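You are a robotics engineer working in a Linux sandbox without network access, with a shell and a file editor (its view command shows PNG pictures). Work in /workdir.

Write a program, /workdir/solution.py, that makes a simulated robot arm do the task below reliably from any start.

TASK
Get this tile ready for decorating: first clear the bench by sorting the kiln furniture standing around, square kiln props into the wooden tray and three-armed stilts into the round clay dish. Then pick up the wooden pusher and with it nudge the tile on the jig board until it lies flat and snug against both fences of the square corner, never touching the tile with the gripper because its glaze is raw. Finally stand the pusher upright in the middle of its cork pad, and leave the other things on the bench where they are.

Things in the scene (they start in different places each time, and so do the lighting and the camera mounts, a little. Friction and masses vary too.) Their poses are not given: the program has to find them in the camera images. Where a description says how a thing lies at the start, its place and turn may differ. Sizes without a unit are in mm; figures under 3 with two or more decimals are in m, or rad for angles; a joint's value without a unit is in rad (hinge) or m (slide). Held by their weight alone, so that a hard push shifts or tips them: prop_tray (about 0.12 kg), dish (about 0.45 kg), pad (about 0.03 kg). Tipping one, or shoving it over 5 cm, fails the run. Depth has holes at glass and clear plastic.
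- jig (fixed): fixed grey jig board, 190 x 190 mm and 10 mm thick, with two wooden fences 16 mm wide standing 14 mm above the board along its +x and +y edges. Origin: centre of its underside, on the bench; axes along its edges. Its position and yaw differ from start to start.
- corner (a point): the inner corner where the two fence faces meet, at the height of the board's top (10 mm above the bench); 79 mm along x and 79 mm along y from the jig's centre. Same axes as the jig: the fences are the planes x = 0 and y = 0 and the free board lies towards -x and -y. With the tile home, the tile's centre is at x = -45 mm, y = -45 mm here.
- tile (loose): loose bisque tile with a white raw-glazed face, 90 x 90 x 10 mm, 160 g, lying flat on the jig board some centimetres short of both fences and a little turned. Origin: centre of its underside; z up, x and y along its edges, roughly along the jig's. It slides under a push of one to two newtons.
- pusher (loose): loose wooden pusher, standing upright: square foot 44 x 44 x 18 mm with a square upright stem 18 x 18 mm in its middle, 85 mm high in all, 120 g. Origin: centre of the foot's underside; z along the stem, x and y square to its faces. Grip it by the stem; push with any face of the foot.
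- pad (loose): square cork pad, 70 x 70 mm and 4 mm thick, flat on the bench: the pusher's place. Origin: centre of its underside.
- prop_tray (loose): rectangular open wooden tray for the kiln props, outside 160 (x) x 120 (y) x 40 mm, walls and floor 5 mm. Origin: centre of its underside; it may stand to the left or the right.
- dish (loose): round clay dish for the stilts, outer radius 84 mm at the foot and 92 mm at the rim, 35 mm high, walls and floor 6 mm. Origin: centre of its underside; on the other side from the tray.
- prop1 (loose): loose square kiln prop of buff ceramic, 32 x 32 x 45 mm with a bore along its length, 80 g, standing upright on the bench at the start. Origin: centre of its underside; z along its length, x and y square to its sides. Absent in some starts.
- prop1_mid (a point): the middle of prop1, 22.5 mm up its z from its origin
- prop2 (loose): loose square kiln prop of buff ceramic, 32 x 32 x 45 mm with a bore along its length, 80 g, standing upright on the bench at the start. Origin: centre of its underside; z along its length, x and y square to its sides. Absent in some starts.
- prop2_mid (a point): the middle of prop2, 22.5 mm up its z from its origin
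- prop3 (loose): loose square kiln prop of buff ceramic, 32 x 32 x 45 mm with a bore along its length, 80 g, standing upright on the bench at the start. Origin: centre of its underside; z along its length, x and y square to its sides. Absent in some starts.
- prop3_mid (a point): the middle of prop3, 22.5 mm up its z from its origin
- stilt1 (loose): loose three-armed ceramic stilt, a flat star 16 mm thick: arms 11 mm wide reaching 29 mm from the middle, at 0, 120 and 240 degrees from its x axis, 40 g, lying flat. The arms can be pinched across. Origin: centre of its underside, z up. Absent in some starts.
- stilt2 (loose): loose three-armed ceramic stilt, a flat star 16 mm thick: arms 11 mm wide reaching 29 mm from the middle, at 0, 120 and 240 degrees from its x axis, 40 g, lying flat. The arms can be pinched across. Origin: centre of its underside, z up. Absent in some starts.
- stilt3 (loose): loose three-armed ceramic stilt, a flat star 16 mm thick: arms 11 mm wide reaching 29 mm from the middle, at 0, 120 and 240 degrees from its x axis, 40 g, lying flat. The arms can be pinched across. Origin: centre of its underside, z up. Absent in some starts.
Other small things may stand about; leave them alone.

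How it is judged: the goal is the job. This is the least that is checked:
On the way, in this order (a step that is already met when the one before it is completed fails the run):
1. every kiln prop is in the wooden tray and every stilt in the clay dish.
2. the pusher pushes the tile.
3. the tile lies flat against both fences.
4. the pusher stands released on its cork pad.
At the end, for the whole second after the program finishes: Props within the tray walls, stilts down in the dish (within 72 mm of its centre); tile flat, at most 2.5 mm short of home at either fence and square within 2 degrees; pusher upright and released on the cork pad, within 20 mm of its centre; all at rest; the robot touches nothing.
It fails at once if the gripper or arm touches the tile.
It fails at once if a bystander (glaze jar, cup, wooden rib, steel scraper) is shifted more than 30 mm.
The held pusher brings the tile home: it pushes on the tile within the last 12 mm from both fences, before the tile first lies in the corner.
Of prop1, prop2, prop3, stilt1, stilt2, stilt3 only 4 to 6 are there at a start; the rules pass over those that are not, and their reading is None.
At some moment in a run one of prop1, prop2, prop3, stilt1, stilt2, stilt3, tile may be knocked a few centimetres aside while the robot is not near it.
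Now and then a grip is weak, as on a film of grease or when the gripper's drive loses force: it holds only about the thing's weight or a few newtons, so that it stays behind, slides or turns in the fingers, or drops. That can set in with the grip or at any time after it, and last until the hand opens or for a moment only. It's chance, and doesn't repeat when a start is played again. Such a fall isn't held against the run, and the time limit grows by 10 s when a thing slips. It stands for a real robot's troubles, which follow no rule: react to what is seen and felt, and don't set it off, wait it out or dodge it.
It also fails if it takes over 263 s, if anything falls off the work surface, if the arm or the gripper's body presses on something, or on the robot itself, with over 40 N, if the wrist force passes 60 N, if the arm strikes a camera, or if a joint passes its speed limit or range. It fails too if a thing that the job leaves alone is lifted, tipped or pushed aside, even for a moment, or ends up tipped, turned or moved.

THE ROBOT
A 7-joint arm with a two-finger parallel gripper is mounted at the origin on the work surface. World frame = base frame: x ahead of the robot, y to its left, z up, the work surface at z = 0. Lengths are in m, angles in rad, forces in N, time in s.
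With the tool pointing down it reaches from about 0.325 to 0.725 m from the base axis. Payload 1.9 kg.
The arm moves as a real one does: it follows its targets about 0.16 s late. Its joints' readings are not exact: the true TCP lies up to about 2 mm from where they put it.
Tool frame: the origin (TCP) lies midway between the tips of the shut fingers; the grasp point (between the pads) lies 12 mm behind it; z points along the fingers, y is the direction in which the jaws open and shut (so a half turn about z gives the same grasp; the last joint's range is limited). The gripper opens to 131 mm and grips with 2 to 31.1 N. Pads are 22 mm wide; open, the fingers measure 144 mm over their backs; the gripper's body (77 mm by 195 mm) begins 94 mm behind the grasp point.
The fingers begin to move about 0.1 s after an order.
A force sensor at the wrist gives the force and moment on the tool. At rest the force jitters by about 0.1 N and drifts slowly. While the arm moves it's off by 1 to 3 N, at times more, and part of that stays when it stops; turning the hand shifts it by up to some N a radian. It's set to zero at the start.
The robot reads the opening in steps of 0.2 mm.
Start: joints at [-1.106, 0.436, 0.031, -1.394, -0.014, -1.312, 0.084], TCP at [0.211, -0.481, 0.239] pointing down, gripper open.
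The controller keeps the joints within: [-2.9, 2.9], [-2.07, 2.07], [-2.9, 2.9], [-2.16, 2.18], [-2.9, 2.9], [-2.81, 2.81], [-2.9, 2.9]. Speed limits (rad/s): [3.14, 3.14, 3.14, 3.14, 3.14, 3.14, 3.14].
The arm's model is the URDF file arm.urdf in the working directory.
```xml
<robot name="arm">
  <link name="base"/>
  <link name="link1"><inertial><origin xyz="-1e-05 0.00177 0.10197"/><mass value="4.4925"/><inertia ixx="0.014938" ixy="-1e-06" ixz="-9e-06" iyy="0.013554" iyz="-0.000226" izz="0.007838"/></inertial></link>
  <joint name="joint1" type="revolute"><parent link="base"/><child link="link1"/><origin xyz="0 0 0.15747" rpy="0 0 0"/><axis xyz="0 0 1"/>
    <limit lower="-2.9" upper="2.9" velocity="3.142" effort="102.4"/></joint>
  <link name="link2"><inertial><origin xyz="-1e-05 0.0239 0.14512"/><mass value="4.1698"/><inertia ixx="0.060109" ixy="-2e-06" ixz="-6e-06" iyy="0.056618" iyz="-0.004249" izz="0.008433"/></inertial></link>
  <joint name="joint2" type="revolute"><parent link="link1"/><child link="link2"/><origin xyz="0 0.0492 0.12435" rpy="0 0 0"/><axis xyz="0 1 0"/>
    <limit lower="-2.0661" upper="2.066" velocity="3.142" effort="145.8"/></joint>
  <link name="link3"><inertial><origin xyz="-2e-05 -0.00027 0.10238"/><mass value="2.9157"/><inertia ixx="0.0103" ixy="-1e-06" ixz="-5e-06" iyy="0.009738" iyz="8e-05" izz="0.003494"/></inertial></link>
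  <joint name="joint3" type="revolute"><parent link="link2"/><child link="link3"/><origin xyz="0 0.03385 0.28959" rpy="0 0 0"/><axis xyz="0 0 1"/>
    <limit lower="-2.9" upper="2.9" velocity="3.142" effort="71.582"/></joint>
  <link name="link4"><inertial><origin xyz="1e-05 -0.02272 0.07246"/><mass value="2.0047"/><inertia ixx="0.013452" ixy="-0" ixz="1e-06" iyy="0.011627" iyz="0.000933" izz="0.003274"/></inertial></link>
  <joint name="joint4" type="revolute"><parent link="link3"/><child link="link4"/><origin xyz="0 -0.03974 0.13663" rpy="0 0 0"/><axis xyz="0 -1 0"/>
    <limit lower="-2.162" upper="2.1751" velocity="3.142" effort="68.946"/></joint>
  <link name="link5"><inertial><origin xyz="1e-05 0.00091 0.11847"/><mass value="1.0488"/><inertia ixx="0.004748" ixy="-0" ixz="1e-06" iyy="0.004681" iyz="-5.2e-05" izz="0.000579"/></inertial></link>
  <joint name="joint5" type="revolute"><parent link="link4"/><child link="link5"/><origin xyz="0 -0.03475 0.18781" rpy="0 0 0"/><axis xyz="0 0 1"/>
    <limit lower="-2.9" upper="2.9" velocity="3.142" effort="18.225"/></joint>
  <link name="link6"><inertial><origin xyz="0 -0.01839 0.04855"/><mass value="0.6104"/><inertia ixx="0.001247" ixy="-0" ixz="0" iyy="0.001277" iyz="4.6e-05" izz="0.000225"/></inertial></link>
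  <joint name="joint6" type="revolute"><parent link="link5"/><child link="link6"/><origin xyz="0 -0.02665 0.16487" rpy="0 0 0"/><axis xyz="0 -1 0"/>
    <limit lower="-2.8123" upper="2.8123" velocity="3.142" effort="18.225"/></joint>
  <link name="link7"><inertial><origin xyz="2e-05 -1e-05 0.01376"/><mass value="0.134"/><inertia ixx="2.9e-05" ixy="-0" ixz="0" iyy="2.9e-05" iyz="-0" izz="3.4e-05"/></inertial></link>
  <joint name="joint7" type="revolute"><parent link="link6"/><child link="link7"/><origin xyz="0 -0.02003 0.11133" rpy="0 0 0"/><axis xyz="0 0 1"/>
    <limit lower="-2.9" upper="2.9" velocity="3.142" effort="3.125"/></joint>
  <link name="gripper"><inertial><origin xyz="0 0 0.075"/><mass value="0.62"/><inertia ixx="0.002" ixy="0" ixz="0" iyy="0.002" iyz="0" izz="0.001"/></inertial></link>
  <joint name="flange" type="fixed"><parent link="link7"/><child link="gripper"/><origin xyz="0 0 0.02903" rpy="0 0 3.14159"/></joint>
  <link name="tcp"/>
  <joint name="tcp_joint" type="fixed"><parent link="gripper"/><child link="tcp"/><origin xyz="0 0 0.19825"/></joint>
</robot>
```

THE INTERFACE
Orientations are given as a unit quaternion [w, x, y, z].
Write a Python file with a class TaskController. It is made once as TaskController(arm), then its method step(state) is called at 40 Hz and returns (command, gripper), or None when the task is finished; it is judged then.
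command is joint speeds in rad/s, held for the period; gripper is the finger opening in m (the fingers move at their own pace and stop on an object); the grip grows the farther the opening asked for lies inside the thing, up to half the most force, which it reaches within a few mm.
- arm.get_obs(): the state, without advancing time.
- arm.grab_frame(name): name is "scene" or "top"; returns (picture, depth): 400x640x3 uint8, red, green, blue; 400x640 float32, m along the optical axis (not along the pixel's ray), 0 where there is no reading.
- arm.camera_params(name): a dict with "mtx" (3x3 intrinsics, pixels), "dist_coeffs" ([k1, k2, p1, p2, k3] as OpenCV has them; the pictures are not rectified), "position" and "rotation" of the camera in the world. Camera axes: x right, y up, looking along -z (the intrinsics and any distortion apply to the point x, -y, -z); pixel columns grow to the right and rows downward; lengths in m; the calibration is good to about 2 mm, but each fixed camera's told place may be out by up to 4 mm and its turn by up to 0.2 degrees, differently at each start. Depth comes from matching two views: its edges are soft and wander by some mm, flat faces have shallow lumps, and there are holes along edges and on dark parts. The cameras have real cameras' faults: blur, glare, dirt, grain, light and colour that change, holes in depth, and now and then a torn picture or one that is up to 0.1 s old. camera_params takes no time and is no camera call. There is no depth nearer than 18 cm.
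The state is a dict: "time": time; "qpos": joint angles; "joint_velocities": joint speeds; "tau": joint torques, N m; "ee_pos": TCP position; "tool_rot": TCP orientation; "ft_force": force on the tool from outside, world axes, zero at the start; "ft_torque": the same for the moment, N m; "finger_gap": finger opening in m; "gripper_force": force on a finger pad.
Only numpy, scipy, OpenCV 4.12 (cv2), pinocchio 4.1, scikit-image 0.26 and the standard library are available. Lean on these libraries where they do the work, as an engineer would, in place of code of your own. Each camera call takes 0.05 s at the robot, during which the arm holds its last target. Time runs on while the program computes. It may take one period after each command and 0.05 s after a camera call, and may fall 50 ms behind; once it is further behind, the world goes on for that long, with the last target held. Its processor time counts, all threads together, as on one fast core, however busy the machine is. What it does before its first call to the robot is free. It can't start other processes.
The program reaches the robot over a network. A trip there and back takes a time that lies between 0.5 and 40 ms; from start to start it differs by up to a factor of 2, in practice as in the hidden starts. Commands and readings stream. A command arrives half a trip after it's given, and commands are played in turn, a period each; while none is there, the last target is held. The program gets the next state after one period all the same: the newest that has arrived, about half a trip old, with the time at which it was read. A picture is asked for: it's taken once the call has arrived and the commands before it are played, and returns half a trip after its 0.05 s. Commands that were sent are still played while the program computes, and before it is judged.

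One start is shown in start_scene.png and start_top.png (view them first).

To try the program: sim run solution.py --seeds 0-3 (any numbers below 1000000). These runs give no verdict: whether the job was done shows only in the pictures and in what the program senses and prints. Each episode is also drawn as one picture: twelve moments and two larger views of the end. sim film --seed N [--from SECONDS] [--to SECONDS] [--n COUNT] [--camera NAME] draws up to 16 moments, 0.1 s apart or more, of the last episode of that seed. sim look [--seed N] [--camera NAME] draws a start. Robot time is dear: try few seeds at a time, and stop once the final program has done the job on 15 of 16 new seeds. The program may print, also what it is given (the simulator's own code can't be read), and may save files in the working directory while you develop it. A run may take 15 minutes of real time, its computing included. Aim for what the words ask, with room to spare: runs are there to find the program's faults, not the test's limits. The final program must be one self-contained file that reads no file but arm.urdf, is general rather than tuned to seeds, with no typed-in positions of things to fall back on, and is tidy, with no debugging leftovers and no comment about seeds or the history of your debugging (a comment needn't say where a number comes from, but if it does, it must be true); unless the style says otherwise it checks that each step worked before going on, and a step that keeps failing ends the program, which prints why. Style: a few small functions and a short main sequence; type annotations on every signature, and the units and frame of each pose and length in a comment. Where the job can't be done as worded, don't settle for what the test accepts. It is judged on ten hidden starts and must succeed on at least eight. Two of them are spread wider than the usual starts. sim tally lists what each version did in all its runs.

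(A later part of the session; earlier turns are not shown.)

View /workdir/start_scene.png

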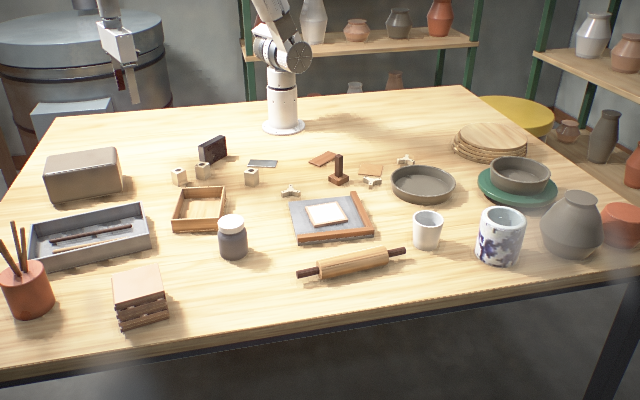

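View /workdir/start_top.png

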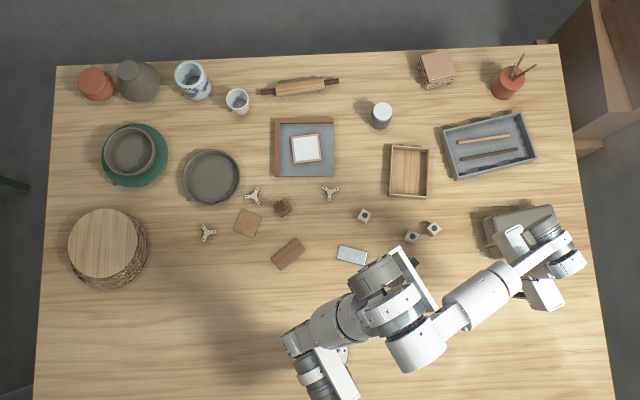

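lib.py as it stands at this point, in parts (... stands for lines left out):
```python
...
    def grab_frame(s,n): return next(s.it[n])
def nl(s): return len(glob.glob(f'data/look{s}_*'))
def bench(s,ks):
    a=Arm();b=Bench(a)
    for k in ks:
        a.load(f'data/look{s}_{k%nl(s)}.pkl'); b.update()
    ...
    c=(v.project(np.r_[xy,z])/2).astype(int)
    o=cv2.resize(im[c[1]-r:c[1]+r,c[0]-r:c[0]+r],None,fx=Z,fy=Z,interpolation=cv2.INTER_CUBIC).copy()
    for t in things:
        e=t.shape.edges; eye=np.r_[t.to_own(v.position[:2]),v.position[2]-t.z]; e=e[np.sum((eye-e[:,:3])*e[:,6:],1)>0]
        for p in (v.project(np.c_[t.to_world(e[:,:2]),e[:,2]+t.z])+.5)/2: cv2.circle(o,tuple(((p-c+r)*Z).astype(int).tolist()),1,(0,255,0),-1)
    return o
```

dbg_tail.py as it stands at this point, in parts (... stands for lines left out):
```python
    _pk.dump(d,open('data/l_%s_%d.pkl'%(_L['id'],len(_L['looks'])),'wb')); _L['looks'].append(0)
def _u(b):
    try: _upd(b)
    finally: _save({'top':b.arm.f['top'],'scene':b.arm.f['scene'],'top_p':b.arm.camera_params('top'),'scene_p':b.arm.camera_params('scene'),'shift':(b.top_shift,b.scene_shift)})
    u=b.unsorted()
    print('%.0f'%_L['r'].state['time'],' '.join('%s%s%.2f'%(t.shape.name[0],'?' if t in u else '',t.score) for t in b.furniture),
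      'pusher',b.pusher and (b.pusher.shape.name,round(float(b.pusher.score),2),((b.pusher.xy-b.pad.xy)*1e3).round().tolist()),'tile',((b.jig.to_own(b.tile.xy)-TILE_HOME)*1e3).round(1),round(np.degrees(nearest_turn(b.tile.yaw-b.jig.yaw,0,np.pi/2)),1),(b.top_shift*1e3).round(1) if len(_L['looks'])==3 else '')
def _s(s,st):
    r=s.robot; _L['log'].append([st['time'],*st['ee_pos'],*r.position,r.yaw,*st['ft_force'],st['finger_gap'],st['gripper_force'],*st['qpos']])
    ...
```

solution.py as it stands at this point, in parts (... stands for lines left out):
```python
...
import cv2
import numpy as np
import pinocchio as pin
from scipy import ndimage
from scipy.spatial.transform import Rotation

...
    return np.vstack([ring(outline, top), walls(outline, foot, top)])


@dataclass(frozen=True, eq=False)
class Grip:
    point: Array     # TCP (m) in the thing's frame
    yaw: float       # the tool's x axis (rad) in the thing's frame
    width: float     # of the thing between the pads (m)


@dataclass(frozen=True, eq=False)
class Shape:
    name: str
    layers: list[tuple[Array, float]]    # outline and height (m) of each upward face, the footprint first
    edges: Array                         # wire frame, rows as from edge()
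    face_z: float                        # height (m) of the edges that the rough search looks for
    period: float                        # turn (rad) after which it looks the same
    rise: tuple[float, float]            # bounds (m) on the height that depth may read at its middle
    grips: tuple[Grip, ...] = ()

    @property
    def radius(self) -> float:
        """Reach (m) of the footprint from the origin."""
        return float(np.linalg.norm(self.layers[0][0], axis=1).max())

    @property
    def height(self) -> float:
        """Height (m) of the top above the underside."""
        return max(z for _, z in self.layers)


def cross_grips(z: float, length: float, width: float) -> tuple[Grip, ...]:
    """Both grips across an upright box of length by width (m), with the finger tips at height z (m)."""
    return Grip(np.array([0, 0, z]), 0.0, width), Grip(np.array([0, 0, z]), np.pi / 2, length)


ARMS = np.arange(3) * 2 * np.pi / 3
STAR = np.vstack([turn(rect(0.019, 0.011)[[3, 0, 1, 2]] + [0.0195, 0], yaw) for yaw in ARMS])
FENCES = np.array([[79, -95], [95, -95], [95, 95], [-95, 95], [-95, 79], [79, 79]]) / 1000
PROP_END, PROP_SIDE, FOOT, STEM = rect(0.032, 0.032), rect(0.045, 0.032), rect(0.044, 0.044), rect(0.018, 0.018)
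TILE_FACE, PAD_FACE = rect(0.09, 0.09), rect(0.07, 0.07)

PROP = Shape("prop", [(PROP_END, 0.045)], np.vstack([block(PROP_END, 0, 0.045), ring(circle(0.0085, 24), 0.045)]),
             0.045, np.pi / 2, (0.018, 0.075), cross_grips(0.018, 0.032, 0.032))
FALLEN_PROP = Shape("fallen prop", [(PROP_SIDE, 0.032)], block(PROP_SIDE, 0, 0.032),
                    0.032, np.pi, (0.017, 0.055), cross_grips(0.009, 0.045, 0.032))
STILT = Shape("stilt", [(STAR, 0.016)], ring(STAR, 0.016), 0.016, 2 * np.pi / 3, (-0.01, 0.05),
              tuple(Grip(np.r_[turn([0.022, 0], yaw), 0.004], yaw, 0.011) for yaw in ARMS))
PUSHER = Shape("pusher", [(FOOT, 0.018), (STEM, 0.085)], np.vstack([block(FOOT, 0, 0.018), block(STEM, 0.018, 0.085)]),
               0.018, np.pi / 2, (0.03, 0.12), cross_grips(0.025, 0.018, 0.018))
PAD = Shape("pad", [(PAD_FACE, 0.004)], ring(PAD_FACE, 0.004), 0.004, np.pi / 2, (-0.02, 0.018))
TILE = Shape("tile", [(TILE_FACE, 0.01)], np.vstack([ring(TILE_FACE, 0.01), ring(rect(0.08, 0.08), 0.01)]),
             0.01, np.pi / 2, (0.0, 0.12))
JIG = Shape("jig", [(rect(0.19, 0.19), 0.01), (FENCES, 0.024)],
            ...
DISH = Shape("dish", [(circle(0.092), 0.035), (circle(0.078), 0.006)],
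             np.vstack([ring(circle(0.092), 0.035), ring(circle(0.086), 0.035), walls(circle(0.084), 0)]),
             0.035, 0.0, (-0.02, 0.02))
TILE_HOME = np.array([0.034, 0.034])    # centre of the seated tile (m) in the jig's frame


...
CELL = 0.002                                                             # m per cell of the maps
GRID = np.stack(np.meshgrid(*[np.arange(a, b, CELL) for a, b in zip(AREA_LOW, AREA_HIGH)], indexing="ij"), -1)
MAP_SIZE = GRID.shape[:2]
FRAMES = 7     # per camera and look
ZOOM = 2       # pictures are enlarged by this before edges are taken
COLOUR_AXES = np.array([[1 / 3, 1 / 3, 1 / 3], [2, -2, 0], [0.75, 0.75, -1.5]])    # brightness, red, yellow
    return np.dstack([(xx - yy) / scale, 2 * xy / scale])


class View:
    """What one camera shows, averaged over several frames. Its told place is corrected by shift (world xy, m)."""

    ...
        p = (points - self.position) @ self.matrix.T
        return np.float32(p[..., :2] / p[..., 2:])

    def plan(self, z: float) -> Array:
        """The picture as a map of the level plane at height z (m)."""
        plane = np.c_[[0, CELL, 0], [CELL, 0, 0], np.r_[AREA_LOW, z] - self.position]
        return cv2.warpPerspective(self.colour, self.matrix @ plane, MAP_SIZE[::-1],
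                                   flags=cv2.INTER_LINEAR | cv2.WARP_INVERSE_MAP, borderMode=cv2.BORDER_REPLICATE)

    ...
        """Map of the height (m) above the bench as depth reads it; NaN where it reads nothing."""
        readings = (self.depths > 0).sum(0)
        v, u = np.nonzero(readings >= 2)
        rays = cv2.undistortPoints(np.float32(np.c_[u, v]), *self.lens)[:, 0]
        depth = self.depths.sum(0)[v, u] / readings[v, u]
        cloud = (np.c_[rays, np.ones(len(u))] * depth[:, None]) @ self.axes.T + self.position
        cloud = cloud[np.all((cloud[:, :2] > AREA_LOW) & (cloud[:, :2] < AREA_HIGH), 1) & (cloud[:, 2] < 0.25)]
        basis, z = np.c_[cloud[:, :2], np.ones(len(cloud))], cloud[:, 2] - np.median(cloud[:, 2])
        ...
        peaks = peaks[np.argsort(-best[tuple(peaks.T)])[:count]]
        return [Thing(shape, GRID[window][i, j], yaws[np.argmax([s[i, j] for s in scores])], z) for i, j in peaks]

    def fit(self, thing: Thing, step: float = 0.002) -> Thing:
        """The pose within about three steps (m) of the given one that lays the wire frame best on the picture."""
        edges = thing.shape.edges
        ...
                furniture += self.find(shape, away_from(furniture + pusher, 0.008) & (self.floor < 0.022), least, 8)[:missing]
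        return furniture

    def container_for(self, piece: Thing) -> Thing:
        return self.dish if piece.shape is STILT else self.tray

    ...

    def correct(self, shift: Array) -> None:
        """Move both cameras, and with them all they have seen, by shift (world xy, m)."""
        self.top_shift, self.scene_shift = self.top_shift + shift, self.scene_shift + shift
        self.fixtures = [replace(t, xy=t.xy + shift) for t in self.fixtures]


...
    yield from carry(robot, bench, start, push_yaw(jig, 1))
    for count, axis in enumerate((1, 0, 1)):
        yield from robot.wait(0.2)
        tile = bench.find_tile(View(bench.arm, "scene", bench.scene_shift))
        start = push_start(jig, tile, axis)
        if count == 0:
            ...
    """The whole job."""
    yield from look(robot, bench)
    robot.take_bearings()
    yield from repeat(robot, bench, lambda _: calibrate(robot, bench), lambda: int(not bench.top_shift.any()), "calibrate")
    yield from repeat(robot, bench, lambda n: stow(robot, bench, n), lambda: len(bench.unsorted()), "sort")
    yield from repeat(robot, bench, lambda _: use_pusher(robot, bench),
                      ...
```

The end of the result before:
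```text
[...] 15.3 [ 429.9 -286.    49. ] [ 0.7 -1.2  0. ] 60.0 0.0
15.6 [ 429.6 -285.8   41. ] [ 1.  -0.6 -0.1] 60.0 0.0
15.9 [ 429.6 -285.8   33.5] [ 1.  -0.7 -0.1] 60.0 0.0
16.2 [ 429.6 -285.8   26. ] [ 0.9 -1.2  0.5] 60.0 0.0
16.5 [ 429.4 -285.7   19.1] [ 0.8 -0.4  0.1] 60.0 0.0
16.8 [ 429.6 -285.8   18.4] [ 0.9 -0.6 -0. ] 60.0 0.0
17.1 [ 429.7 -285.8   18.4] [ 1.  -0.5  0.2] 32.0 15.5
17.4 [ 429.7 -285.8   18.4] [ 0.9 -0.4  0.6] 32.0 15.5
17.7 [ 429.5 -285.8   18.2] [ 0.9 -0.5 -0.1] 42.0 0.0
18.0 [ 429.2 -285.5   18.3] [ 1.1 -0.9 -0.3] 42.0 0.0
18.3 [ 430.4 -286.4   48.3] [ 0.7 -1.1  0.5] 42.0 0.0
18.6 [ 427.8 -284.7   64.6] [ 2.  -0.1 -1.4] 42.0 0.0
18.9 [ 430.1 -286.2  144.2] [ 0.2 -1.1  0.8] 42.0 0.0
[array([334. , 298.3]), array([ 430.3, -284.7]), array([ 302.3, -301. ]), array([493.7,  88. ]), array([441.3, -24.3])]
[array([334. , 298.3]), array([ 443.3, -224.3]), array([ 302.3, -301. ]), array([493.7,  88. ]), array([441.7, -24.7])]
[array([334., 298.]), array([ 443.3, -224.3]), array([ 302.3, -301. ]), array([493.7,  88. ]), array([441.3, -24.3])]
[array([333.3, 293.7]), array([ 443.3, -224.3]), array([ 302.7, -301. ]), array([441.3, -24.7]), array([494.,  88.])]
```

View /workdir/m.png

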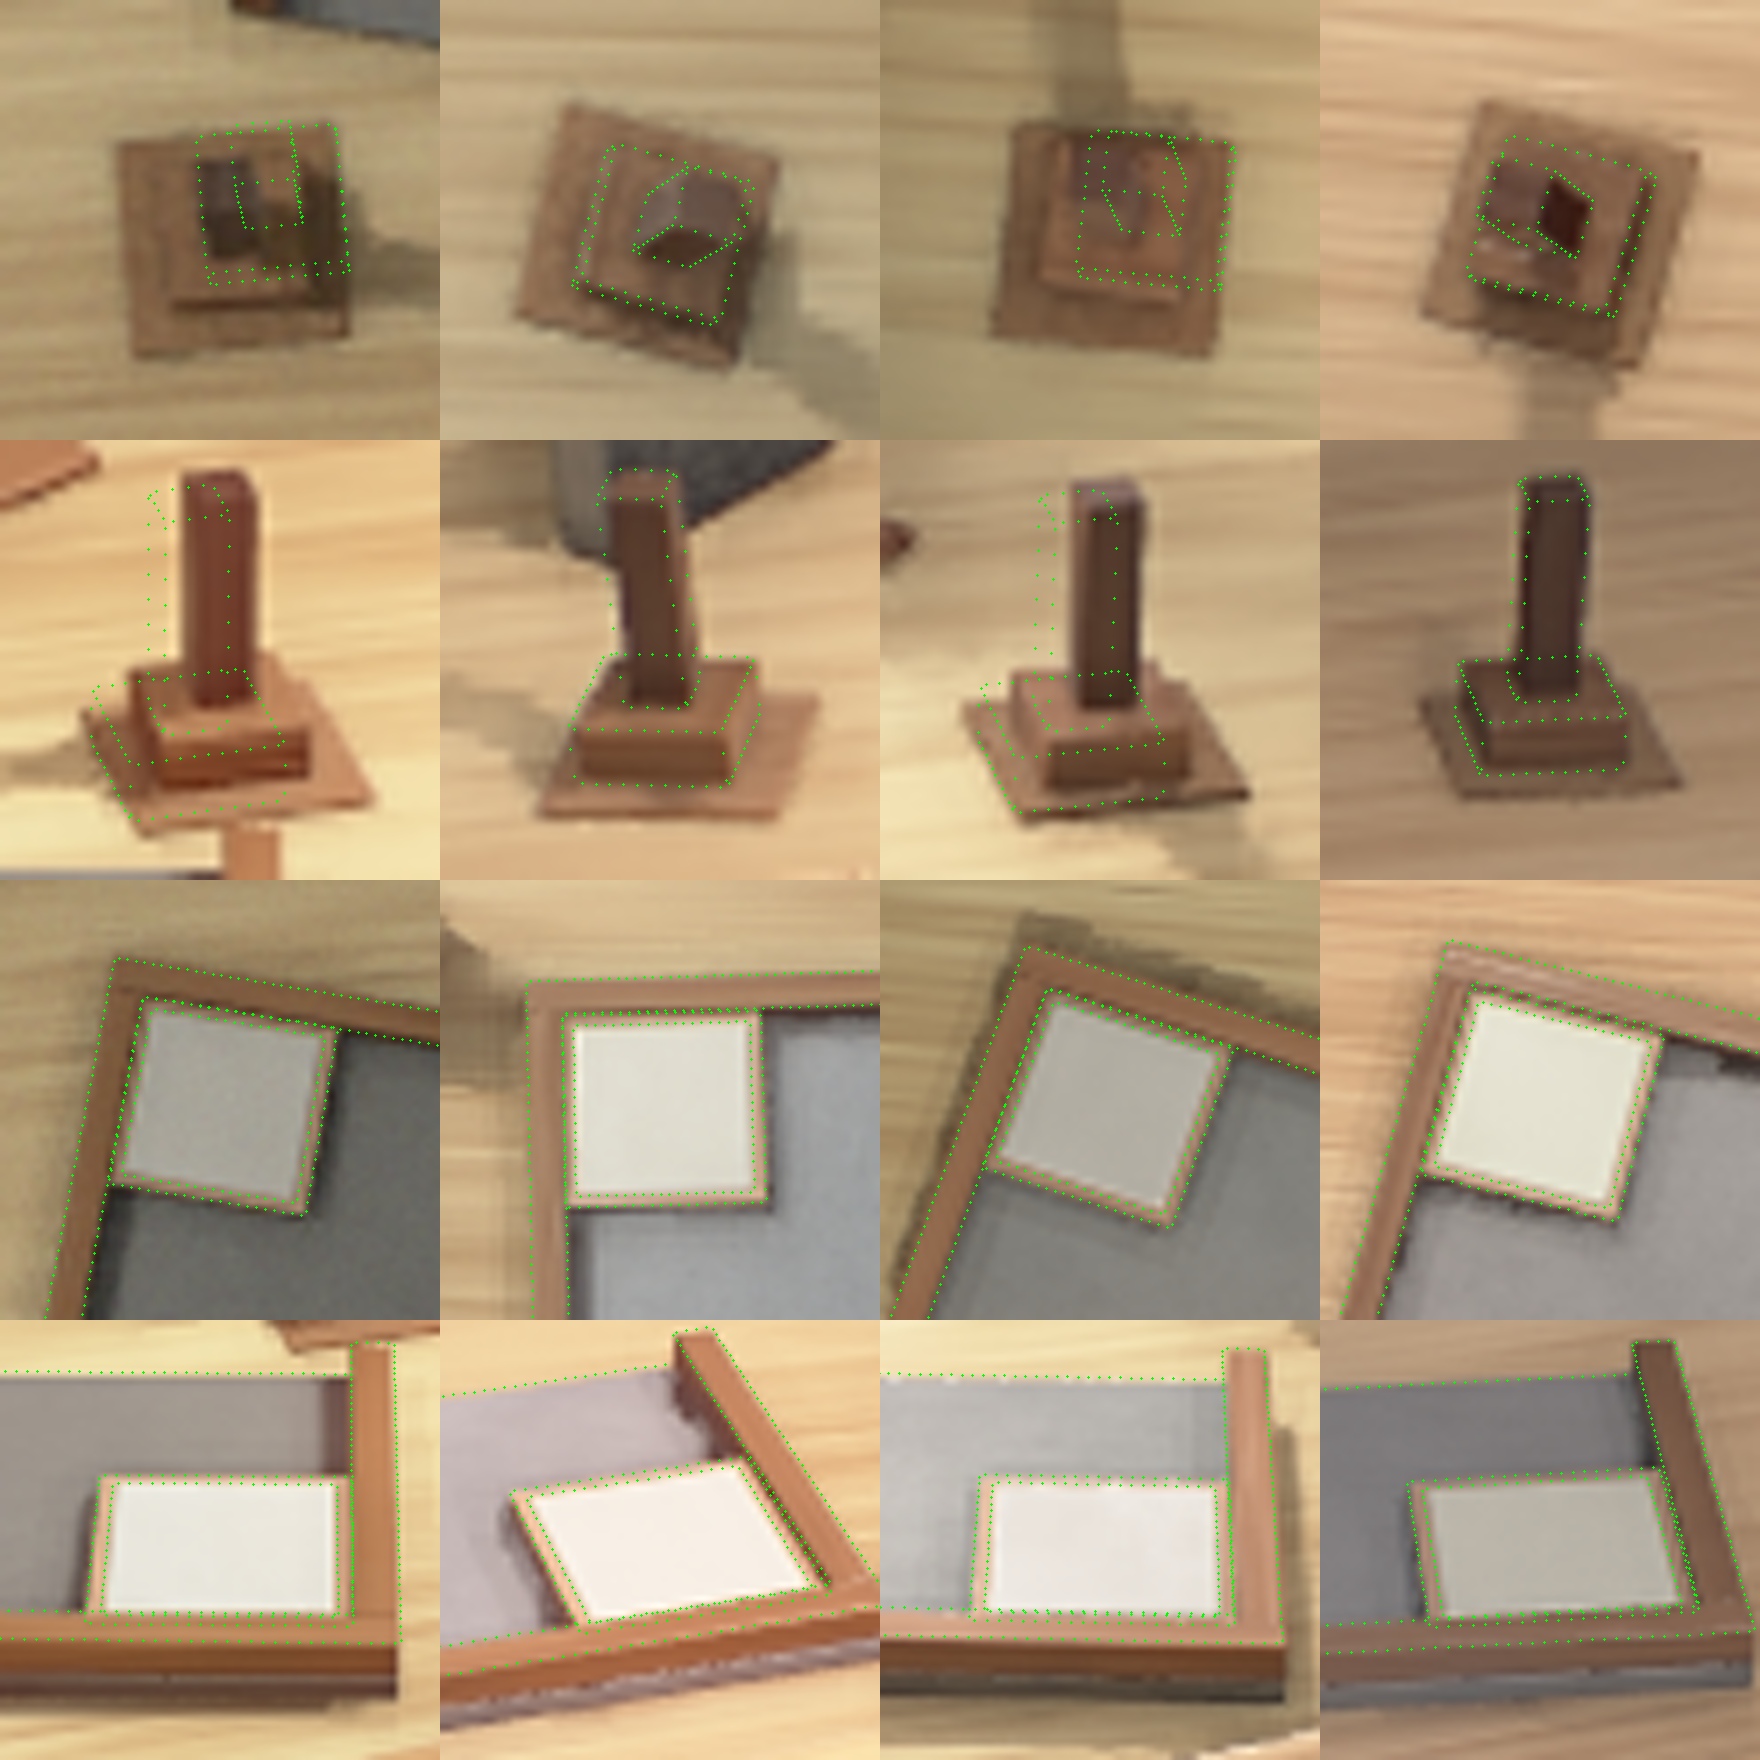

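```bash
cd /workdir; python - <<'E'
s=open('solution.py').read()
a=s.index('class View:'); b=s.index('    def plan(self')
s=s[:a]+'''@dataclass(frozen=True, eq=False)
class Camera:
    name: str
    mtx: Array
    distortion: Array
    position: Array    # world frame (m)
    axes: Array        # right, down and ahead as columns, world frame

    @staticmethod
    def as_told(arm: Any, name: str) -> Camera:
        params = arm.camera_params(name)
        axes = Rotation.from_quat(params["rotation"], scalar_first=True).as_matrix() * [1, -1, -1]
        return Camera(name, params["mtx"], params["dist_coeffs"], params["position"], axes)

    def moved(self, shift: Array, twist: Array = (0, 0, 0)) -> Camera:
        """The camera shifted (m) and turned by a rotation vector (rad), both in the world frame."""
        return replace(self, position=self.position + shift, axes=Rotation.from_rotvec(twist).as_matrix() @ self.axes)

    @property
    def matrix(self) -> Array:
        """From a world vector that starts at the camera to the homogeneous pixel of the enlarged picture."""
        return np.array([[ZOOM, 0, (ZOOM - 1) / 2], [0, ZOOM, (ZOOM - 1) / 2], [0, 0, 1]]) @ self.mtx @ self.axes.T

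    def project(self, points: Array) -> Array:
        """Pixels of the enlarged picture for world points (..., 3) in m."""
        p = (points - self.position) @ self.matrix.T
        return p[..., :2] / p[..., 2:]


class View:
    """What one camera shows, averaged over several frames."""

    def __init__(self, arm: Any, camera: Camera) -> None:
        self.camera = camera
        pictures, self.depths = map(np.array, zip(*[arm.grab_frame(camera.name) for _ in range(FRAMES)]))
        # Leaving out each pixel's extremes removes a torn frame.
        picture = (pictures.sum(0, dtype=np.float32) - pictures.max(0) - pictures.min(0)) / (FRAMES - 2)
        colour = cv2.transform(np.log(cv2.undistort(picture, camera.mtx, camera.distortion) + 20), COLOUR_AXES)
        colour[..., 1:] = cv2.GaussianBlur(colour[..., 1:], (0, 0), 0.8)
        self.colour = cv2.resize(colour, None, fx=ZOOM, fy=ZOOM, interpolation=cv2.INTER_CUBIC)
        self.field = edge_field(self.colour)

'''+s[b:]
s=s.replace("np.r_[AREA_LOW, z] - self.position]","np.r_[AREA_LOW, z] - self.camera.position]").replace("self.colour, self.matrix @ plane","self.colour, self.camera.matrix @ plane")
s=s.replace("u, v]), *self.lens)","u, v]), self.camera.mtx, self.camera.distortion)").replace("@ self.axes.T + self.position","@ self.camera.axes.T + self.camera.position")
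a=s.index('    def fit(self, thing'); b=s.index('    def container_for')
s=s[:a]+'''    def scores(self, thing: Thing, shifts: Array) -> Array:
        """How well the thing's wire frame lies on the picture's edges for each of these shifts (n, 3) in m."""
        edges, camera = thing.shape.edges, self.camera
        eye = np.r_[thing.to_own(camera.position[:2]), camera.position[2] - thing.z]
        edges = edges[np.sum((eye - edges[:, :3]) * edges[:, 6:], 1) > 0]
        points = np.c_[thing.to_world(edges[:, :2]), edges[:, 2] + thing.z]
        along = camera.project(points + 0.005 * np.c_[turn(edges[:, 3:5], thing.yaw), edges[:, 5]]) - camera.project(points)
        weight, angle = np.linalg.norm(along, axis=1), 2 * np.arctan2(along[:, 0], -along[:, 1])
        seen = cv2.remap(self.field, np.float32(camera.project(points + shifts[:, None])), None, cv2.INTER_LINEAR)
        return (seen[..., 0] * np.cos(angle) + seen[..., 1] * np.sin(angle)) @ weight / weight.sum()


NEIGHBOURS = np.array(list(product(range(-2, 3), range(-2, 3), [0])))


def fit(views: list[View], thing: Thing, step: float = 0.002) -> Thing:
    """The pose within about three steps (m) of the given one that the views together bear out best."""
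    for stride in (step, step / 2, step / 6):
        tries = []
        for yaw in thing.yaw + np.arange(-2, 3) * stride / thing.shape.radius:
            scores = np.mean([view.scores(replace(thing, yaw=yaw), NEIGHBOURS * stride) for view in views], 0)
            tries.append(replace(thing, xy=thing.xy + NEIGHBOURS[scores.argmax(), :2] * stride, yaw=yaw, score=scores.max()))
        thing = max(tries, key=lambda t: t.score)
    return thing


def aligned(view: View, landmarks: list[Thing], step: float) -> Camera:
    """The view's camera, moved as little as need be to see the landmarks, found within three steps (m), where they are."""
    pairs = [(thing, fit([view], thing, step)) for thing in landmarks]
    pairs = [pair for pair in pairs if pair[1].score > 0.4]
    if not pairs:
        return view.camera
    known, seen = np.array([[np.r_[t.xy, t.z + t.shape.face_z] for t in pair] for pair in pairs]).swapaxes(0, 1)
    pixels, leeway = view.camera.project(seen), np.repeat([0.008, 0.008], 3)    # m and rad that weigh like a pixel

    def errors(move: Array) -> Array:
        return np.r_[(view.camera.moved(*np.split(move * leeway, 2)).project(known) - pixels).ravel(), move]

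    return view.camera.moved(*np.split(optimize.least_squares(errors, np.zeros(6), loss="soft_l1").x * leeway, 2))


class Bench:
    """What is known of the bench; update() brings it up to date while the arm is out of the way."""

    def __init__(self, arm: Any) -> None:
        self.arm = arm
        self.cameras = [Camera.as_told(arm, name) for name in ("top", "scene")]
        self.calibrated = False               # whether the cameras have been tied to the arm
        self.seated = False                   # whether the last pushes all ended at the fences
        self.fixtures: list[Thing] = []       # jig, tray, dish, pad
        self.expected = {TRAY: 0, DISH: 0}    # pieces that belong in each container
        self.released = {TRAY: 0, DISH: 0}    # pieces that the hand has let go of in it

    def update(self) -> None:
        self.views = self.top, self.scene = [View(self.arm, camera) for camera in self.cameras]
        self.heights = self.top.heights()
        self.floor = paint(np.zeros(MAP_SIZE), self.fixtures)
        self.fixtures = [self.follow(thing) for thing in self.fixtures] or self.find_fixtures()
        self.jig, self.tray, self.dish, self.pad = self.fixtures
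        self.tile = self.find_tile(self.top)
        self.floor = paint(np.zeros(MAP_SIZE), self.fixtures + [self.tile])
        self.pusher = self.find_pusher()
        self.furniture = self.find_furniture()
        unknown = away_from(self.things, 0.014)
        self.stains = distances(self.top.stains() & unknown)
        self.clutter = np.where(unknown & (self.heights > 0.022), self.heights + 0.01, 0)

    @property
    def things(self) -> list[Thing]:
        return self.fixtures + [self.tile] + self.furniture + ([self.pusher] if self.pusher else [])

    def align(self, landmarks: list[Thing], step: float) -> None:
        """Make the scene camera agree with the top one about the landmarks; step (m) as for fit()."""
        self.cameras[1] = self.scene.camera = aligned(self.scene, [fit([self.top], t) for t in landmarks], step)

    def find(self, shape: Shape, allowed: Array, least: float, count: int) -> list[Thing]:
        """Things of one shape on allowed cells that score at least so much, best first, from count tries a camera."""
        rise = cv2.dilate(np.nan_to_num(self.heights, nan=-1), np.ones((3, 3))) - self.floor
        allowed = allowed & ((rise < -0.5) | ((rise > shape.rise[0]) & (rise < shape.rise[1])))
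        searched = self.views if shape in (PAD, TRAY) else [self.top]
        rough = [self.settle(thing) for view in searched for thing in view.search(shape, 0.0, allowed, count)]
        matches = [fit(self.views, thing) for thing in rough]
        if shape in (PROP, STILT):    # the side view of these may be hidden
            matches += [fit([self.top], thing) for thing in rough]
        found = []
        for match in sorted(matches, key=lambda t: -t.score):
            if match.score >= least and all(np.linalg.norm(match.xy - t.xy) > 0.022 for t in found):
                found.append(match)
        return found

    def settle(self, rough: Thing) -> Thing:
        """A match made at bench height, moved up the top camera's ray onto whatever it stands on."""
        z, eye = float(self.floor[cells(rough.xy)]), self.top.camera.position
        z = z if z < 0.03 else 0.005    # a container's wall carries nothing
        return replace(rough, z=z, xy=rough.xy + (eye[:2] - rough.xy) * z / eye[2])

    def follow(self, thing: Thing) -> Thing:
        """A fixture's pose refreshed, unless the views show it badly."""
        seen = fit(self.views, thing, 0.001)
        return seen if seen.score > 0.4 else thing

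    def find_fixtures(self) -> list[Thing]:
        """Jig, tray, dish and pad, after the plainest things have tied the two cameras together."""
        tile = fit([self.top], self.top.search(TILE, BOARD_Z, EVERYWHERE, 1)[0])
        landmarks = [tile] + self.find(PROP, EVERYWHERE, 0.45, 3) + self.find(STILT, EVERYWHERE, 0.45, 3)
        self.align([tile], 0.007)
        self.align(landmarks, 0.003)
        allowed, fixtures = np.linalg.norm(GRID - tile.xy, axis=2) < 0.07, []
        for shape, margin in ((JIG, 0.05), (TRAY, 0.08), (DISH, 0.025), (PAD, 0.0)):
            found = self.find(shape, allowed, 0.3, 4)
            if not found:
                raise StepFailed(f"the {shape.name} cannot be seen")
            fixtures.append(found[0])
            allowed = away_from(fixtures, margin) & (np.linalg.norm(GRID, axis=2) < 0.75)
        self.align(landmarks + fixtures, 0.002)
        return fixtures

    def find_tile(self, view: View) -> Thing:
        near_jig = np.linalg.norm(GRID - self.jig.xy, axis=2) < 0.14
        tile = max((fit([view], t) for t in view.search(TILE, BOARD_Z, near_jig, 2)), key=lambda t: t.score)
        if tile.score < 0.4:
            raise StepFailed("the tile cannot be seen")
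        return tile

    def find_pusher(self) -> Thing | None:
        """The upright pusher. Its foot hardly shows against the cork, so the search starts from the tall stem."""
        rise = np.nan_to_num(self.heights) - self.floor
        labels, count = ndimage.label(rise > 0.03)
        sizes = ndimage.sum_labels(np.full(MAP_SIZE, CELL ** 2), labels, range(1, count + 1))
        peaks = [GRID[ndimage.maximum_position(rise, labels, k + 1)] for k in np.nonzero(sizes < 0.05 ** 2)[0]]
        peaks = sorted(peaks, key=lambda xy: -rise[cells(xy)])[:4]
        starts = [Thing(PUSHER, xy, yaw, self.settle(Thing(PUSHER, xy, 0)).z) for xy in peaks for yaw in (0, np.pi / 6, np.pi / 3)]
        matches = [fit(self.views, fit(self.views, t, 0.004), 0.0015) for t in starts] + self.find(PUSHER, EVERYWHERE, 0, 3)
        return max((t for t in matches if t.score > 0.3), key=lambda t: t.score, default=None)

    def find_furniture(self) -> list[Thing]:
        """All props and stilts. Pieces seen before and now missing are looked for as fallen or askew."""
        pusher = [self.pusher] if self.pusher else []
        furniture = [t for shape in (PROP, STILT) for t in self.find(shape, away_from(pusher, 0.0), 0.42, 6)]
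        for container, shape, least in ((self.tray, FALLEN_PROP, 0.3), (self.dish, STILT, 0.36)):
            seen = sum(self.container_for(t) is container for t in furniture)
            self.expected[container.shape] = max(self.expected[container.shape], seen)
            if missing := self.expected[container.shape] - seen:
                furniture += self.find(shape, away_from(furniture + pusher, 0.008) & (self.floor < 0.022), least, 8)[:missing]
        return furniture

'''+s[b:]
s=s.replace("from scipy import ndimage","from scipy import ndimage, optimize")
s=s.replace("FRAMES = 7 ","EVERYWHERE = np.ones(MAP_SIZE, bool)\nFRAMES = 7 ")
s=s.replace("TILE_HOME = ","BOARD_Z = 0.01                          # top of the jig's board (m)\nTILE_HOME = ")
s=s.replace('''        self.top_shift, self.scene_shift = self.top_shift + shift, self.scene_shift + shift
''','''        self.cameras, self.calibrated = [camera.moved(np.r_[shift, 0]) for camera in self.cameras], True
''')
s=s.replace('View(bench.arm, "scene", bench.scene_shift)','View(bench.arm, bench.cameras[1])').replace("int(not bench.top_shift.any())","int(not bench.calibrated)")
open('solution.py','w').write(s)
for f in('lib.py',):
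    t=open(f).read().replace('v.project','v.camera.project').replace('v.position','v.camera.position').replace("a=Arm();b=Bench(a)","a=Arm().load(f'data/look{s}_0.pkl');b=Bench(a)")
    open(f,'w').write(t)
t=open('dbg_tail.py').read().replace(",'shift':(b.top_shift,b.scene_shift)","").replace("(b.top_shift*1e3)","((b.cameras[0].position-b.arm.camera_params('top')['position'])*1e3)")
open('dbg_tail.py','w').write(t)
E
cat > t5.py <<'E'
from lib import *
from multiprocessing import Pool
def go(s):
    a=Arm().load(f'data/look{s}_0.pkl' if s<100 else f'data/s{s-100}.pkl');b=Bench(a);o=''
    if s>=100: S.FRAMES=5
    else: S.FRAMES=7
    for k in ([0]+list(range(3,nl(s))) if s<100 else [0]):
        if s<100: a.load(f'data/look{s}_{k}.pkl')
        t0=time.process_time();b.update();t0=time.process_time()-t0
        fp=[max([0]+[t.score for t in b.find(sh,away_from(b.furniture,.005),0,8)]) for sh in(PROP,STILT)]
        d=[np.linalg.norm(fit([b.scene],t).xy-fit([b.top],t).xy)*1e3 for t in b.things if t.shape in(PAD,TILE,JIG,DISH)]
        o+=f'{s}.{k} t{t0:.1f} '+' '.join(f'{t.shape.name[:2]}{t.score*100:.0f}' for t in b.things)+f' false {fp[0]:.2f} {fp[1]:.2f} d{np.array(d)} pu{(b.pusher.xy-b.pad.xy)*1e3} ti{(b.jig.to_own(b.tile.xy)-TILE_HOME)*1e3}\n'
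    return o
if __name__=='__main__':
    print(''.join(Pool(4).map(go,eval(sys.argv[1]),1)))
E
OMP_NUM_THREADS=1 python t5.py "[*range(2,8),*range(100,124)]"
```

```text
2.0 t6.8 ji77 tr50 di57 pa72 ti67 pr62 pr62 pr59 st68 st67 st62 pu46 false 0.29 0.33 d[1.3 2.  4.  0.5] pu[-122.3  167.3] ti[-36.  -32.8]
2.3 t1.1 ji77 tr49 di57 pa72 ti67 pr62 pr60 pr59 st68 st68 st62 pu45 false 0.30 0.33 d[1.  0.7 4.  0.5] pu[-122.3  167. ] ti[-35.7 -32.9]
2.4 t1.1 ji75 tr49 di57 pa72 ti64 pr63 pr60 pr58 st68 st67 st63 pu45 false 0.28 0.31 d[1.  1.7 4.  0.5] pu[-122.3  167. ] ti[-68.8  -8.6]
2.5 t1.1 ji75 tr49 di57 pa72 ti64 pr62 pr60 pr58 st67 st67 st63 pu45 false 0.28 0.33 d[1.  0.7 4.  0.3] pu[-122.3  167. ] ti[-68.8  -8.6]
2.6 t1.1 ji75 tr49 di58 pa72 ti64 pr63 pr59 pr57 st76 st68 st66 pu46 false 0.33 0.36 d[1.  0.7 4.  0.3] pu[-122.3  167.3] ti[-69.1  -8.6]
2.7 t1.1 ji75 tr49 di58 pa72 ti64 pr63 pr58 pr58 st77 st76 st67 pu46 false 0.29 0.33 d[1.  1.  4.  0.3] pu[-122.3  167.3] ti[-69.1  -8.6]
2.8 t1.1 ji75 tr49 di58 pa72 ti64 pr63 pr59 pr57 st78 st76 st76 pu46 false 0.33 0.36 d[1.  1.1 4.  0.5] pu[-122.6  167.3] ti[-69.1  -8.6]
2.9 t1.1 ji74 tr49 di58 pa54 ti66 pr63 pr59 pr58 st77 st76 st75 pu46 false 0.34 0.32 d[1.1 1.1 6.3 2.7] pu[-0.6 -1.1] ti[0.7 0.1]
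2.10 t1.1 ji74 tr49 di58 pa53 ti66 pr62 pr59 pr57 st78 st77 st75 pu46 false 0.34 0.35 d[1.4 1.1 6.  2.7] pu[-0.4 -1.3] ti[0.7 0. ]
2.11 t1.1 ji74 tr49 di58 pa54 ti66 pr62 pr59 pr58 st77 st77 st76 pu46 false 0.33 0.35 d[1.1 1.  6.  2.7] pu[-0.6 -1.1] ti[0.7 0.1]
2.12 t1.0 ji74 tr49 di58 pa54 ti66 pr63 pr59 pr57 st77 st77 st75 pu46 false 0.32 0.37 d[1.1 1.1 6.  2.7] pu[-0.4 -1.1] ti[0.7 0. ]
2.13 t1.1 ji74 tr49 di58 pa53 ti66 pr62 pr59 pr57 st77 st76 st76 pu46 false 0.30 0.36 d[1.  0.7 6.  2.7] pu[-0.5 -1.1] ti[0.5 0. ]
3.0 t6.8 ji78 tr57 di55 pa72 ti67 pr64 pr60 pr60 st68 st66 pu50 false 0.30 0.33 d[0.7 2.9 4.  0.7] pu[ 94.3 196.7] ti[-48.3 -39.9]
3.3 t1.2 ji77 tr58 di56 pa71 ti65 pr61 pr60 pr58 st68 st65 pu50 false 0.30 0.34 d[0.7 2.9 3.7 0.7] pu[ 94.5 197. ] ti[-59.1  -5. ]
3.4 t1.1 ji76 tr58 di56 pa71 ti65 pr61 pr61 pr59 st68 st66 pu50 false 0.31 0.34 d[0.7 2.9 3.7 0.7] pu[ 94.5 197. ] ti[-59.1  -5. ]
3.5 t1.1 ji77 tr58 di56 pa71 ti65 pr61 pr61 pr59 st68 st65 pu51 false 0.30 0.34 d[0.7 2.9 3.7 0.7] pu[ 94.5 197. ] ti[-59.1  -5. ]
3.6 t1.1 ji76 tr58 di56 pa71 ti65 pr62 pr60 pr59 st77 st68 pu51 false 0.37 0.34 d[0.7 2.9 3.7 0.7] pu[ 94.5 197. ] ti[-59.1  -5.1]
3.7 t1.1 ji77 tr58 di57 pa71 ti65 pr62 pr61 pr59 st76 st76 pu51 false 0.38 0.33 d[0.7 0.7 3.7 0.7] pu[ 94.5 197. ] ti[-58.9  -5.1]
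3.8 t1.1 ji73 tr58 di57 pa54 ti67 pr61 pr60 pr59 st76 st76 pu46 false 0.31 0.35 d[0.7 0.7 5.7 2.7] pu[-0.2 -2.4] ti[-0.5  0.6]
3.9 t1.1 ji73 tr58 di57 pa54 ti67 pr61 pr61 pr59 st76 st76 pu46 false 0.31 0.34 d[0.7 0.7 5.7 2.7] pu[-0.3 -2.4] ti[-0.5  0.6]
3.10 t1.1 ji73 tr58 di57 pa54 ti67 pr61 pr60 pr59 st76 st76 pu46 false 0.31 0.34 d[0.7 0.7 5.7 2.7] pu[-0.5 -2.4] ti[-0.5  0.6]
3.11 t1.1 ji73 tr58 di57 pa54 ti67 pr61 pr61 pr59 st76 st76 pu46 false 0.31 0.33 d[0.7 0.7 5.7 2.7] pu[-0.5 -2.4] ti[-0.5  0.6]
3.12 t1.1 ji73 tr58 di57 pa54 ti67 pr61 pr60 pr59 st76 st76 pu45 false 0.31 0.35 d[0.7 0.7 5.7 2.7] pu[-0.5 -2.4] ti[-0.5  0.6]
4.0 t6.8 ji74 tr57 di60 pa72 ti67 pr58 st59 st54 st47 pu49 false 0.27 0.36 d[1.  1.3 3.3 1.1] pu[-103.7 -537.7] ti[-36.2 -41.5]
4.3 t1.1 ji75 tr54 di60 pa73 ti68 pr68 st60 st57 st51 pu49 false 0.28 0.34 d[0.  2.8 3.  0.5] pu[-104.4 -537.8] ti[-35.5 -40.9]
4.4 t1.1 ji74 tr57 di61 pa73 ti66 pr65 st75 st55 st46 pu49 false 0.27 0.35 d[1.  1.8 3.  1.1] pu[-104.3 -537.7] ti[-35.5 -41.3]
4.5 t1.1 ji74 tr56 di61 pa74 ti66 pr65 st75 st55 st51 pu49 false 0.25 0.35 d[1.  1.4 3.3 0.7] pu[-104.4 -537.7] ti[-35.5 -41.3]
4.6 t1.2 ji74 tr57 di61 pa73 ti66 pr65 st75 st74 st54 pu49 false 0.26 0.35 d[1.1 1.3 3.3 0.7] pu[-104.3 -537.7] ti[-35.5 -41.5]
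4.7 t1.1 ji74 tr56 di62 pa73 ti66 pr65 st75 st74 st73 pu49 false 0.25 0.35 d[1.  0.3 3.3 1.1] pu[-104.4 -537.7] ti[-35.5 -41.3]
4.8 t1.1 ji72 tr54 di62 pa61 ti66 pr68 st75 st73 st73 pu46 false 0.28 0.35 d[1.1 0.  3.5 3.8] pu[ 2.5 -2.5] ti[0.1 0.8]
4.9 t1.1 ji72 tr54 di62 pa61 ti66 pr68 st75 st73 st73 pu45 false 0.28 0.35 d[1.1 0.3 3.5 3.8] pu[ 2.6 -2.6] ti[0.1 0.8]
4.10 t1.1 ji72 tr54 di62 pa61 ti66 pr68 st75 st73 st73 pu46 false 0.28 0.34 d[1.1 0.  3.2 3.8] pu[ 2.7 -2.5] ti[-0.   0.8]
4.11 t1.1 ji72 tr54 di62 pa61 ti66 pr68 st75 st73 st73 pu46 false 0.28 0.34 d[1.1 0.  3.2 3.8] pu[ 2.7 -2.5] ti[-0.   0.8]
4.12 t1.0 ji72 tr54 di62 pa61 ti66 pr68 st75 st73 st73 pu46 false 0.28 0.35 d[1.1 0.  3.2 3.5] pu[ 2.7 -2.5] ti[-0.2  0.8]
5.0 t6.9 ji77 tr56 di57 pa61 ti69 pr60 pr58 st69 st65 st64 pu55 false 0.33 0.33 d[0.7 3.1 2.1 0.3] pu[ -57.7 -282.3] ti[-49.8 -41.5]
5.3 t1.1 ji77 tr56 di57 pa62 ti69 pr65 pr62 st69 st65 st64 pu53 false 0.33 0.33 d[0.7 3.6 2.  0.3] pu[ -57.4 -282.4] ti[-49.1 -41.5]
5.4 t1.1 ji75 tr57 di57 pa62 ti69 pr66 pr62 st69 st65 st64 pu53 false 0.32 0.33 d[0.7 3.  1.7 1.1] pu[ -57.7 -282.4] ti[-28.  -76.1]
5.5 t1.1 ji75 tr57 di57 pa62 ti69 pr66 pr62 st78 st66 st64 pu54 false 0.34 0.33 d[0.7 2.8 2.  1.1] pu[ -57.4 -282.4] ti[-28.2 -76.1]
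5.6 t1.1 ji75 tr57 di57 pa62 ti69 pr66 pr62 st78 st76 st66 pu53 false 0.34 0.33 d[0.7 0.7 2.  0.7] pu[ -57.4 -282.4] ti[-28.2 -75.8]
5.7 t1.1 ji75 tr57 di58 pa62 ti69 pr66 pr62 st78 st77 st75 pu53 false 0.34 0.33 d[0.7 0.7 2.  1.1] pu[ -57.4 -282.4] ti[-28.  -76.1]
5.8 t1.1 ji73 tr57 di58 pa43 ti70 pr66 pr62 st78 st77 st75 pu43 false 0.34 0.32 d[1.3 0.9 5.3 3.3] pu[ 2.7 -0.6] ti[0.4 0.2]
6.0 t6.5 ji75 tr51 di54 pa53 ti66 pr64 pr61 st72 st67 st64 pu50 false 0.30 0.32 d[0.5 0.3 1.4 0.3] pu[-11.7 362.7] ti[-25.5 -35.7]
6.3 t1.1 ji76 tr58 di52 pa54 ti67 pr65 pr63 st73 st68 st67 pu51 false 0.26 0.32 d[0.5 0.7 2.1 0.7] pu[-11.4 362.9] ti[-25.8 -35.7]
6.4 t1.1 ji76 tr58 di52 pa56 ti67 pr64 pr64 st72 st68 st66 pu51 false 0.29 0.34 d[0.5 0.5 2.1 0.7] pu[-11.7 362.5] ti[-25.8 -35.7]
6.5 t1.1 ji75 tr50 di55 pa55 ti66 pr63 pr60 st72 st67 st64 pu51 false 0.30 0.32 d[0.7 0.3 1.3 0.7] pu[-11.7 362.5] ti[-25.9 -35.6]
6.6 t1.1 ji75 tr50 di55 pa54 ti66 pr62 pr61 st73 st66 st65 pu52 false 0.31 0.32 d[0.5 0.3 1.7 0.3] pu[-11.2 362.5] ti[-25.5 -35.6]
6.7 t1.1 ji76 tr56 di52 pa56 ti67 pr65 pr64 st74 st73 st67 pu54 false 0.27 0.32 d[0.3 0.5 2.1 0.7] pu[-11.9 362.9] ti[-25.8 -35.7]
6.8 t1.1 ji76 tr56 di52 pa53 ti67 pr64 pr63 st73 st68 st66 pu53 false 0.27 0.33 d[0.5 0.7 5.7 0.7] pu[-11.  362.9] ti[-25.8 -35.7]
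6.9 t1.1 ji76 tr56 di52 pa55 ti67 pr65 pr64 st73 st68 st68 pu52 false 0.29 0.34 d[0.3 0.9 5.7 0.7] pu[-11.9 362.9] ti[-25.8 -35.7]
6.10 t1.1 ji72 tr50 di55 pa55 ti67 pr62 pr61 st75 st71 st67 pu37 false 0.28 0.33 d[0.7 0.5 3.3 2.8] pu[-1.5 -0.1] ti[ 0.5 -0.3]
7.0 t6.9 ji74 tr58 di62 pa68 ti68 pr60 pr58 st67 st54 pu48 false 0.28 0.33 d[1.2 0.5 3.7 0.5] pu[   8.  -553.7] ti[-43.6 -28.8]
7.3 t1.2 ji75 tr57 di63 pa68 ti68 pr62 pr60 st66 st61 pu48 false 0.35 0.33 d[0.9 0.7 3.7 0.5] pu[   7.8 -553.7] ti[-43.6 -29. ]
7.4 t1.1 ji75 tr58 di63 pa68 ti68 pr62 pr60 st66 st61 pu48 false 0.34 0.34 d[0.9 0.7 3.7 0.5] pu[   7.8 -553.7] ti[-43.6 -29. ]
7.5 t1.1 ji75 tr58 di64 pa68 ti68 pr62 pr60 st76 st62 pu47 false 0.27 0.33 d[0.9 0.7 3.7 0.5] pu[   7.7 -553.7] ti[-43.6 -29. ]
7.6 t1.1 ji75 tr58 di63 pa68 ti68 pr61 pr60 st78 st76 pu47 false 0.28 0.33 d[0.9 0.7 3.7 0.5] pu[   7.7 -553.7] ti[-43.6 -29. ]
7.7 t1.1 ji71 tr58 di64 pa55 ti61 pr62 pr60 st78 st76 pu47 false 0.34 0.33 d[1.1 0.7 5.4 2.1] pu[ 0.3 -1.9] ti[-1.9  0.4]
7.8 t1.1 ji71 tr58 di64 pa56 ti61 pr62 pr60 st78 st76 pu44 false 0.35 0.33 d[1.1 0.7 5.4 2.1] pu[ 0.7 -2.5] ti[-1.8  0.4]
7.9 t1.1 ji71 tr58 di64 pa56 ti61 pr62 pr60 st78 st76 pu44 false 0.35 0.33 d[1.1 0.7 5.4 2.1] pu[ 0.7 -2.2] ti[-1.9  0.4]
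7.10 t1.1 ji71 tr58 di64 pa56 ti61 pr62 pr60 st78 st76 pu46 false 0.35 0.33 d[1.1 0.7 5.4 2.1] pu[-13.7   1. ] ti[-1.9  0.4]
7.11 t1.1 ji71 tr58 di64 pa56 ti61 pr62 pr60 st78 st76 pu46 false 0.35 0.33 d[1.1 0.7 5.1 2.1] pu[-13.7   1. ] ti[-1.9  0.4]
7.12 t1.1 ji71 tr58 di64 pa56 ti61 pr62 pr60 st78 st76 pu44 false 0.35 0.33 d[1.1 0.7 5.4 2.1] pu[ 1.1 -1.4] ti[-1.9  0.4]
100.0 t6.8 ji75 tr58 di55 pa74 ti69 pr60 pr57 st70 st63 pu59 false 0.33 0.34 d[0.7 4.  4.  0.7] pu[ 68.3 467.3] ti[-30.6 -28.1]
101.0 t6.8 ji75 tr51 di61 pa66 ti68 pr65 pr60 pr58 st70 st66 st62 pu50 false 0.29 0.33 d[1.1 0.7 2.5 0.3] pu[-82.9 345.9] ti[-42.9 -40.2]
102.0 t6.7 ji77 tr51 di56 pa71 ti67 pr62 pr62 pr60 st68 st66 st62 pu45 false 0.33 0.32 d[1.  2.4 4.  0.3] pu[-122.3  167.3] ti[-35.7 -32.7]
103.0 t6.6 ji78 tr56 di55 pa72 ti67 pr64 pr60 pr60 st68 st65 pu50 false 0.38 0.33 d[0.7 2.9 3.7 0.7] pu[ 94.  196.7] ti[-48.3 -39.9]
104.0 t6.6 ji73 tr57 di60 pa72 ti66 pr57 st59 st55 st47 pu49 false 0.28 0.38 d[0.7 1.7 3.3 1.1] pu[-103.8 -537.7] ti[-35.9 -41.4]
105.0 t6.7 ji77 tr56 di57 pa61 ti69 pr60 pr58 st69 st67 st64 pu56 false 0.34 0.33 d[0.7 3.  2.  0.3] pu[ -57.7 -282. ] ti[-49.8 -41.5]
106.0 t6.6 ji76 tr48 di54 pa51 ti66 pr64 pr60 st72 st66 st66 pu50 false 0.28 0.32 d[0.7 0.3 5.7 0.3] pu[-11.3 363. ] ti[-25.5 -35.7]
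107.0 t6.6 ji74 tr58 di63 pa68 ti68 pr60 pr58 st66 st54 pu47 false 0.34 0.33 d[1.2 0.5 3.3 0.5] pu[   8.1 -553.7] ti[-43.6 -28.8]
108.0 t6.5 ji76 tr52 di59 pa68 ti67 pr67 pr63 st72 st71 st70 pu51 false 0.31 0.36 d[0.3 0.5 1.1 0.5] pu[-196.1  146.4] ti[-29.5 -41.2]
109.0 t6.6 ji77 tr54 di52 pa63 ti68 pr66 pr57 pr54 st64 st64 st60 pu52 false 0.30 0.30 d[0.5 0.7 1.7 0.7] pu[ -20.9 -460.3] ti[-32.4 -28.2]
110.0 t6.6 ji77 tr52 di56 pa57 ti70 pr66 pr63 pr59 st69 st66 st66 pu54 false 0.31 0.35 d[0.9 0.7 3.4 0.3] pu[  12. -182.] ti[-38.2 -47.5]
111.0 t6.7 ji75 tr59 di58 pa64 ti70 pr64 pr61 pr60 st65 st65 st64 pu53 false 0.30 0.33 d[0.5 0.3 3.9 0.7] pu[  -2.7 -195.7] ti[-47.1 -28.4]
112.0 t6.8 ji80 tr58 di54 pa67 ti66 pr66 pr63 st68 st65 pu53 false 0.30 0.33 d[0.9 2.6 0.9 0.7] pu[-55. 131.] ti[-42.3 -45.5]
113.0 t6.6 ji78 tr56 di60 pa58 ti67 pr70 pr65 pr64 st72 st70 st68 pu48 false 0.28 0.30 d[0.7 0.7 1.1 0.5] pu[-112.7 -370.8] ti[-49.1 -27.1]
114.0 t6.6 ji76 tr55 di60 pa57 ti67 pr64 pr62 pr61 st71 st71 st71 pu47 false 0.29 0.35 d[1.2 0.3 2.2 0. ] pu[-94.3  97.9] ti[-35.3 -36.8]
115.0 t6.7 ji78 tr51 di61 pa71 ti66 pr66 pr65 pr63 st72 st72 st71 pu53 false 0.28 0.37 d[0.3 0.7 0.7 0.3] pu[ 87.9 469.1] ti[-37.3 -47. ]
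116.0 t6.8 ji78 tr54 di61 pa68 ti69 pr65 pr65 pr59 st70 st69 st64 pu47 false 0.25 0.34 d[0.3 0.7 3.  0.3] pu[111.3 188. ] ti[-35.8 -50.2]
117.0 t6.8 ji77 tr55 di54 pa67 ti70 pr68 pr63 pr62 st73 st71 st70 pu48 false 0.29 0.34 d[1.  3.1 1.9 0.7] pu[-134.   498.3] ti[-45.8 -41.3]
118.0 t6.8 ji75 tr55 di58 pa62 ti69 pr66 pr64 pr61 st64 pu51 false 0.31 0.37 d[0.7 1.  3.8 0.3] pu[-159.3  425.3] ti[-26.1 -36.8]
119.0 t6.7 ji77 tr61 di54 pa74 ti68 pr57 pr56 pr53 st63 pu49 false 0.30 0.34 d[1.4 1.9 3.8 1.4] pu[ 41.5 120.7] ti[-43.3 -32.7]
120.0 t6.6 ji77 tr53 di55 pa58 ti69 pr65 pr61 pr58 st69 st69 st67 pu54 false 0.34 0.34 d[0.5 0.3 1.8 0.7] pu[-95. 562.] ti[-41.2 -49.3]
121.0 t6.7 ji77 tr55 di60 pa69 ti64 pr63 pr61 pr53 st67 st65 st64 pu43 false 0.31 0.34 d[1.1 1.  0.7 1. ] pu[-89.3 261.6] ti[-35.7 -26.2]
122.0 t6.6 ji79 tr48 di54 pa68 ti65 pr59 pr56 st66 st66 pu51 false 0.26 0.32 d[0.  0.9 1.5 0.3] pu[ -8.3 668.6] ti[-40.3 -26.4]
123.0 t6.4 ji77 tr62 di59 pa67 ti68 pr68 pr62 pr58 st67 st66 st63 pu44 false 0.30 0.33 d[0.7 1.1 5.4 0.5] pu[ 42.9 224.9] ti[-34.9 -30.1]
```

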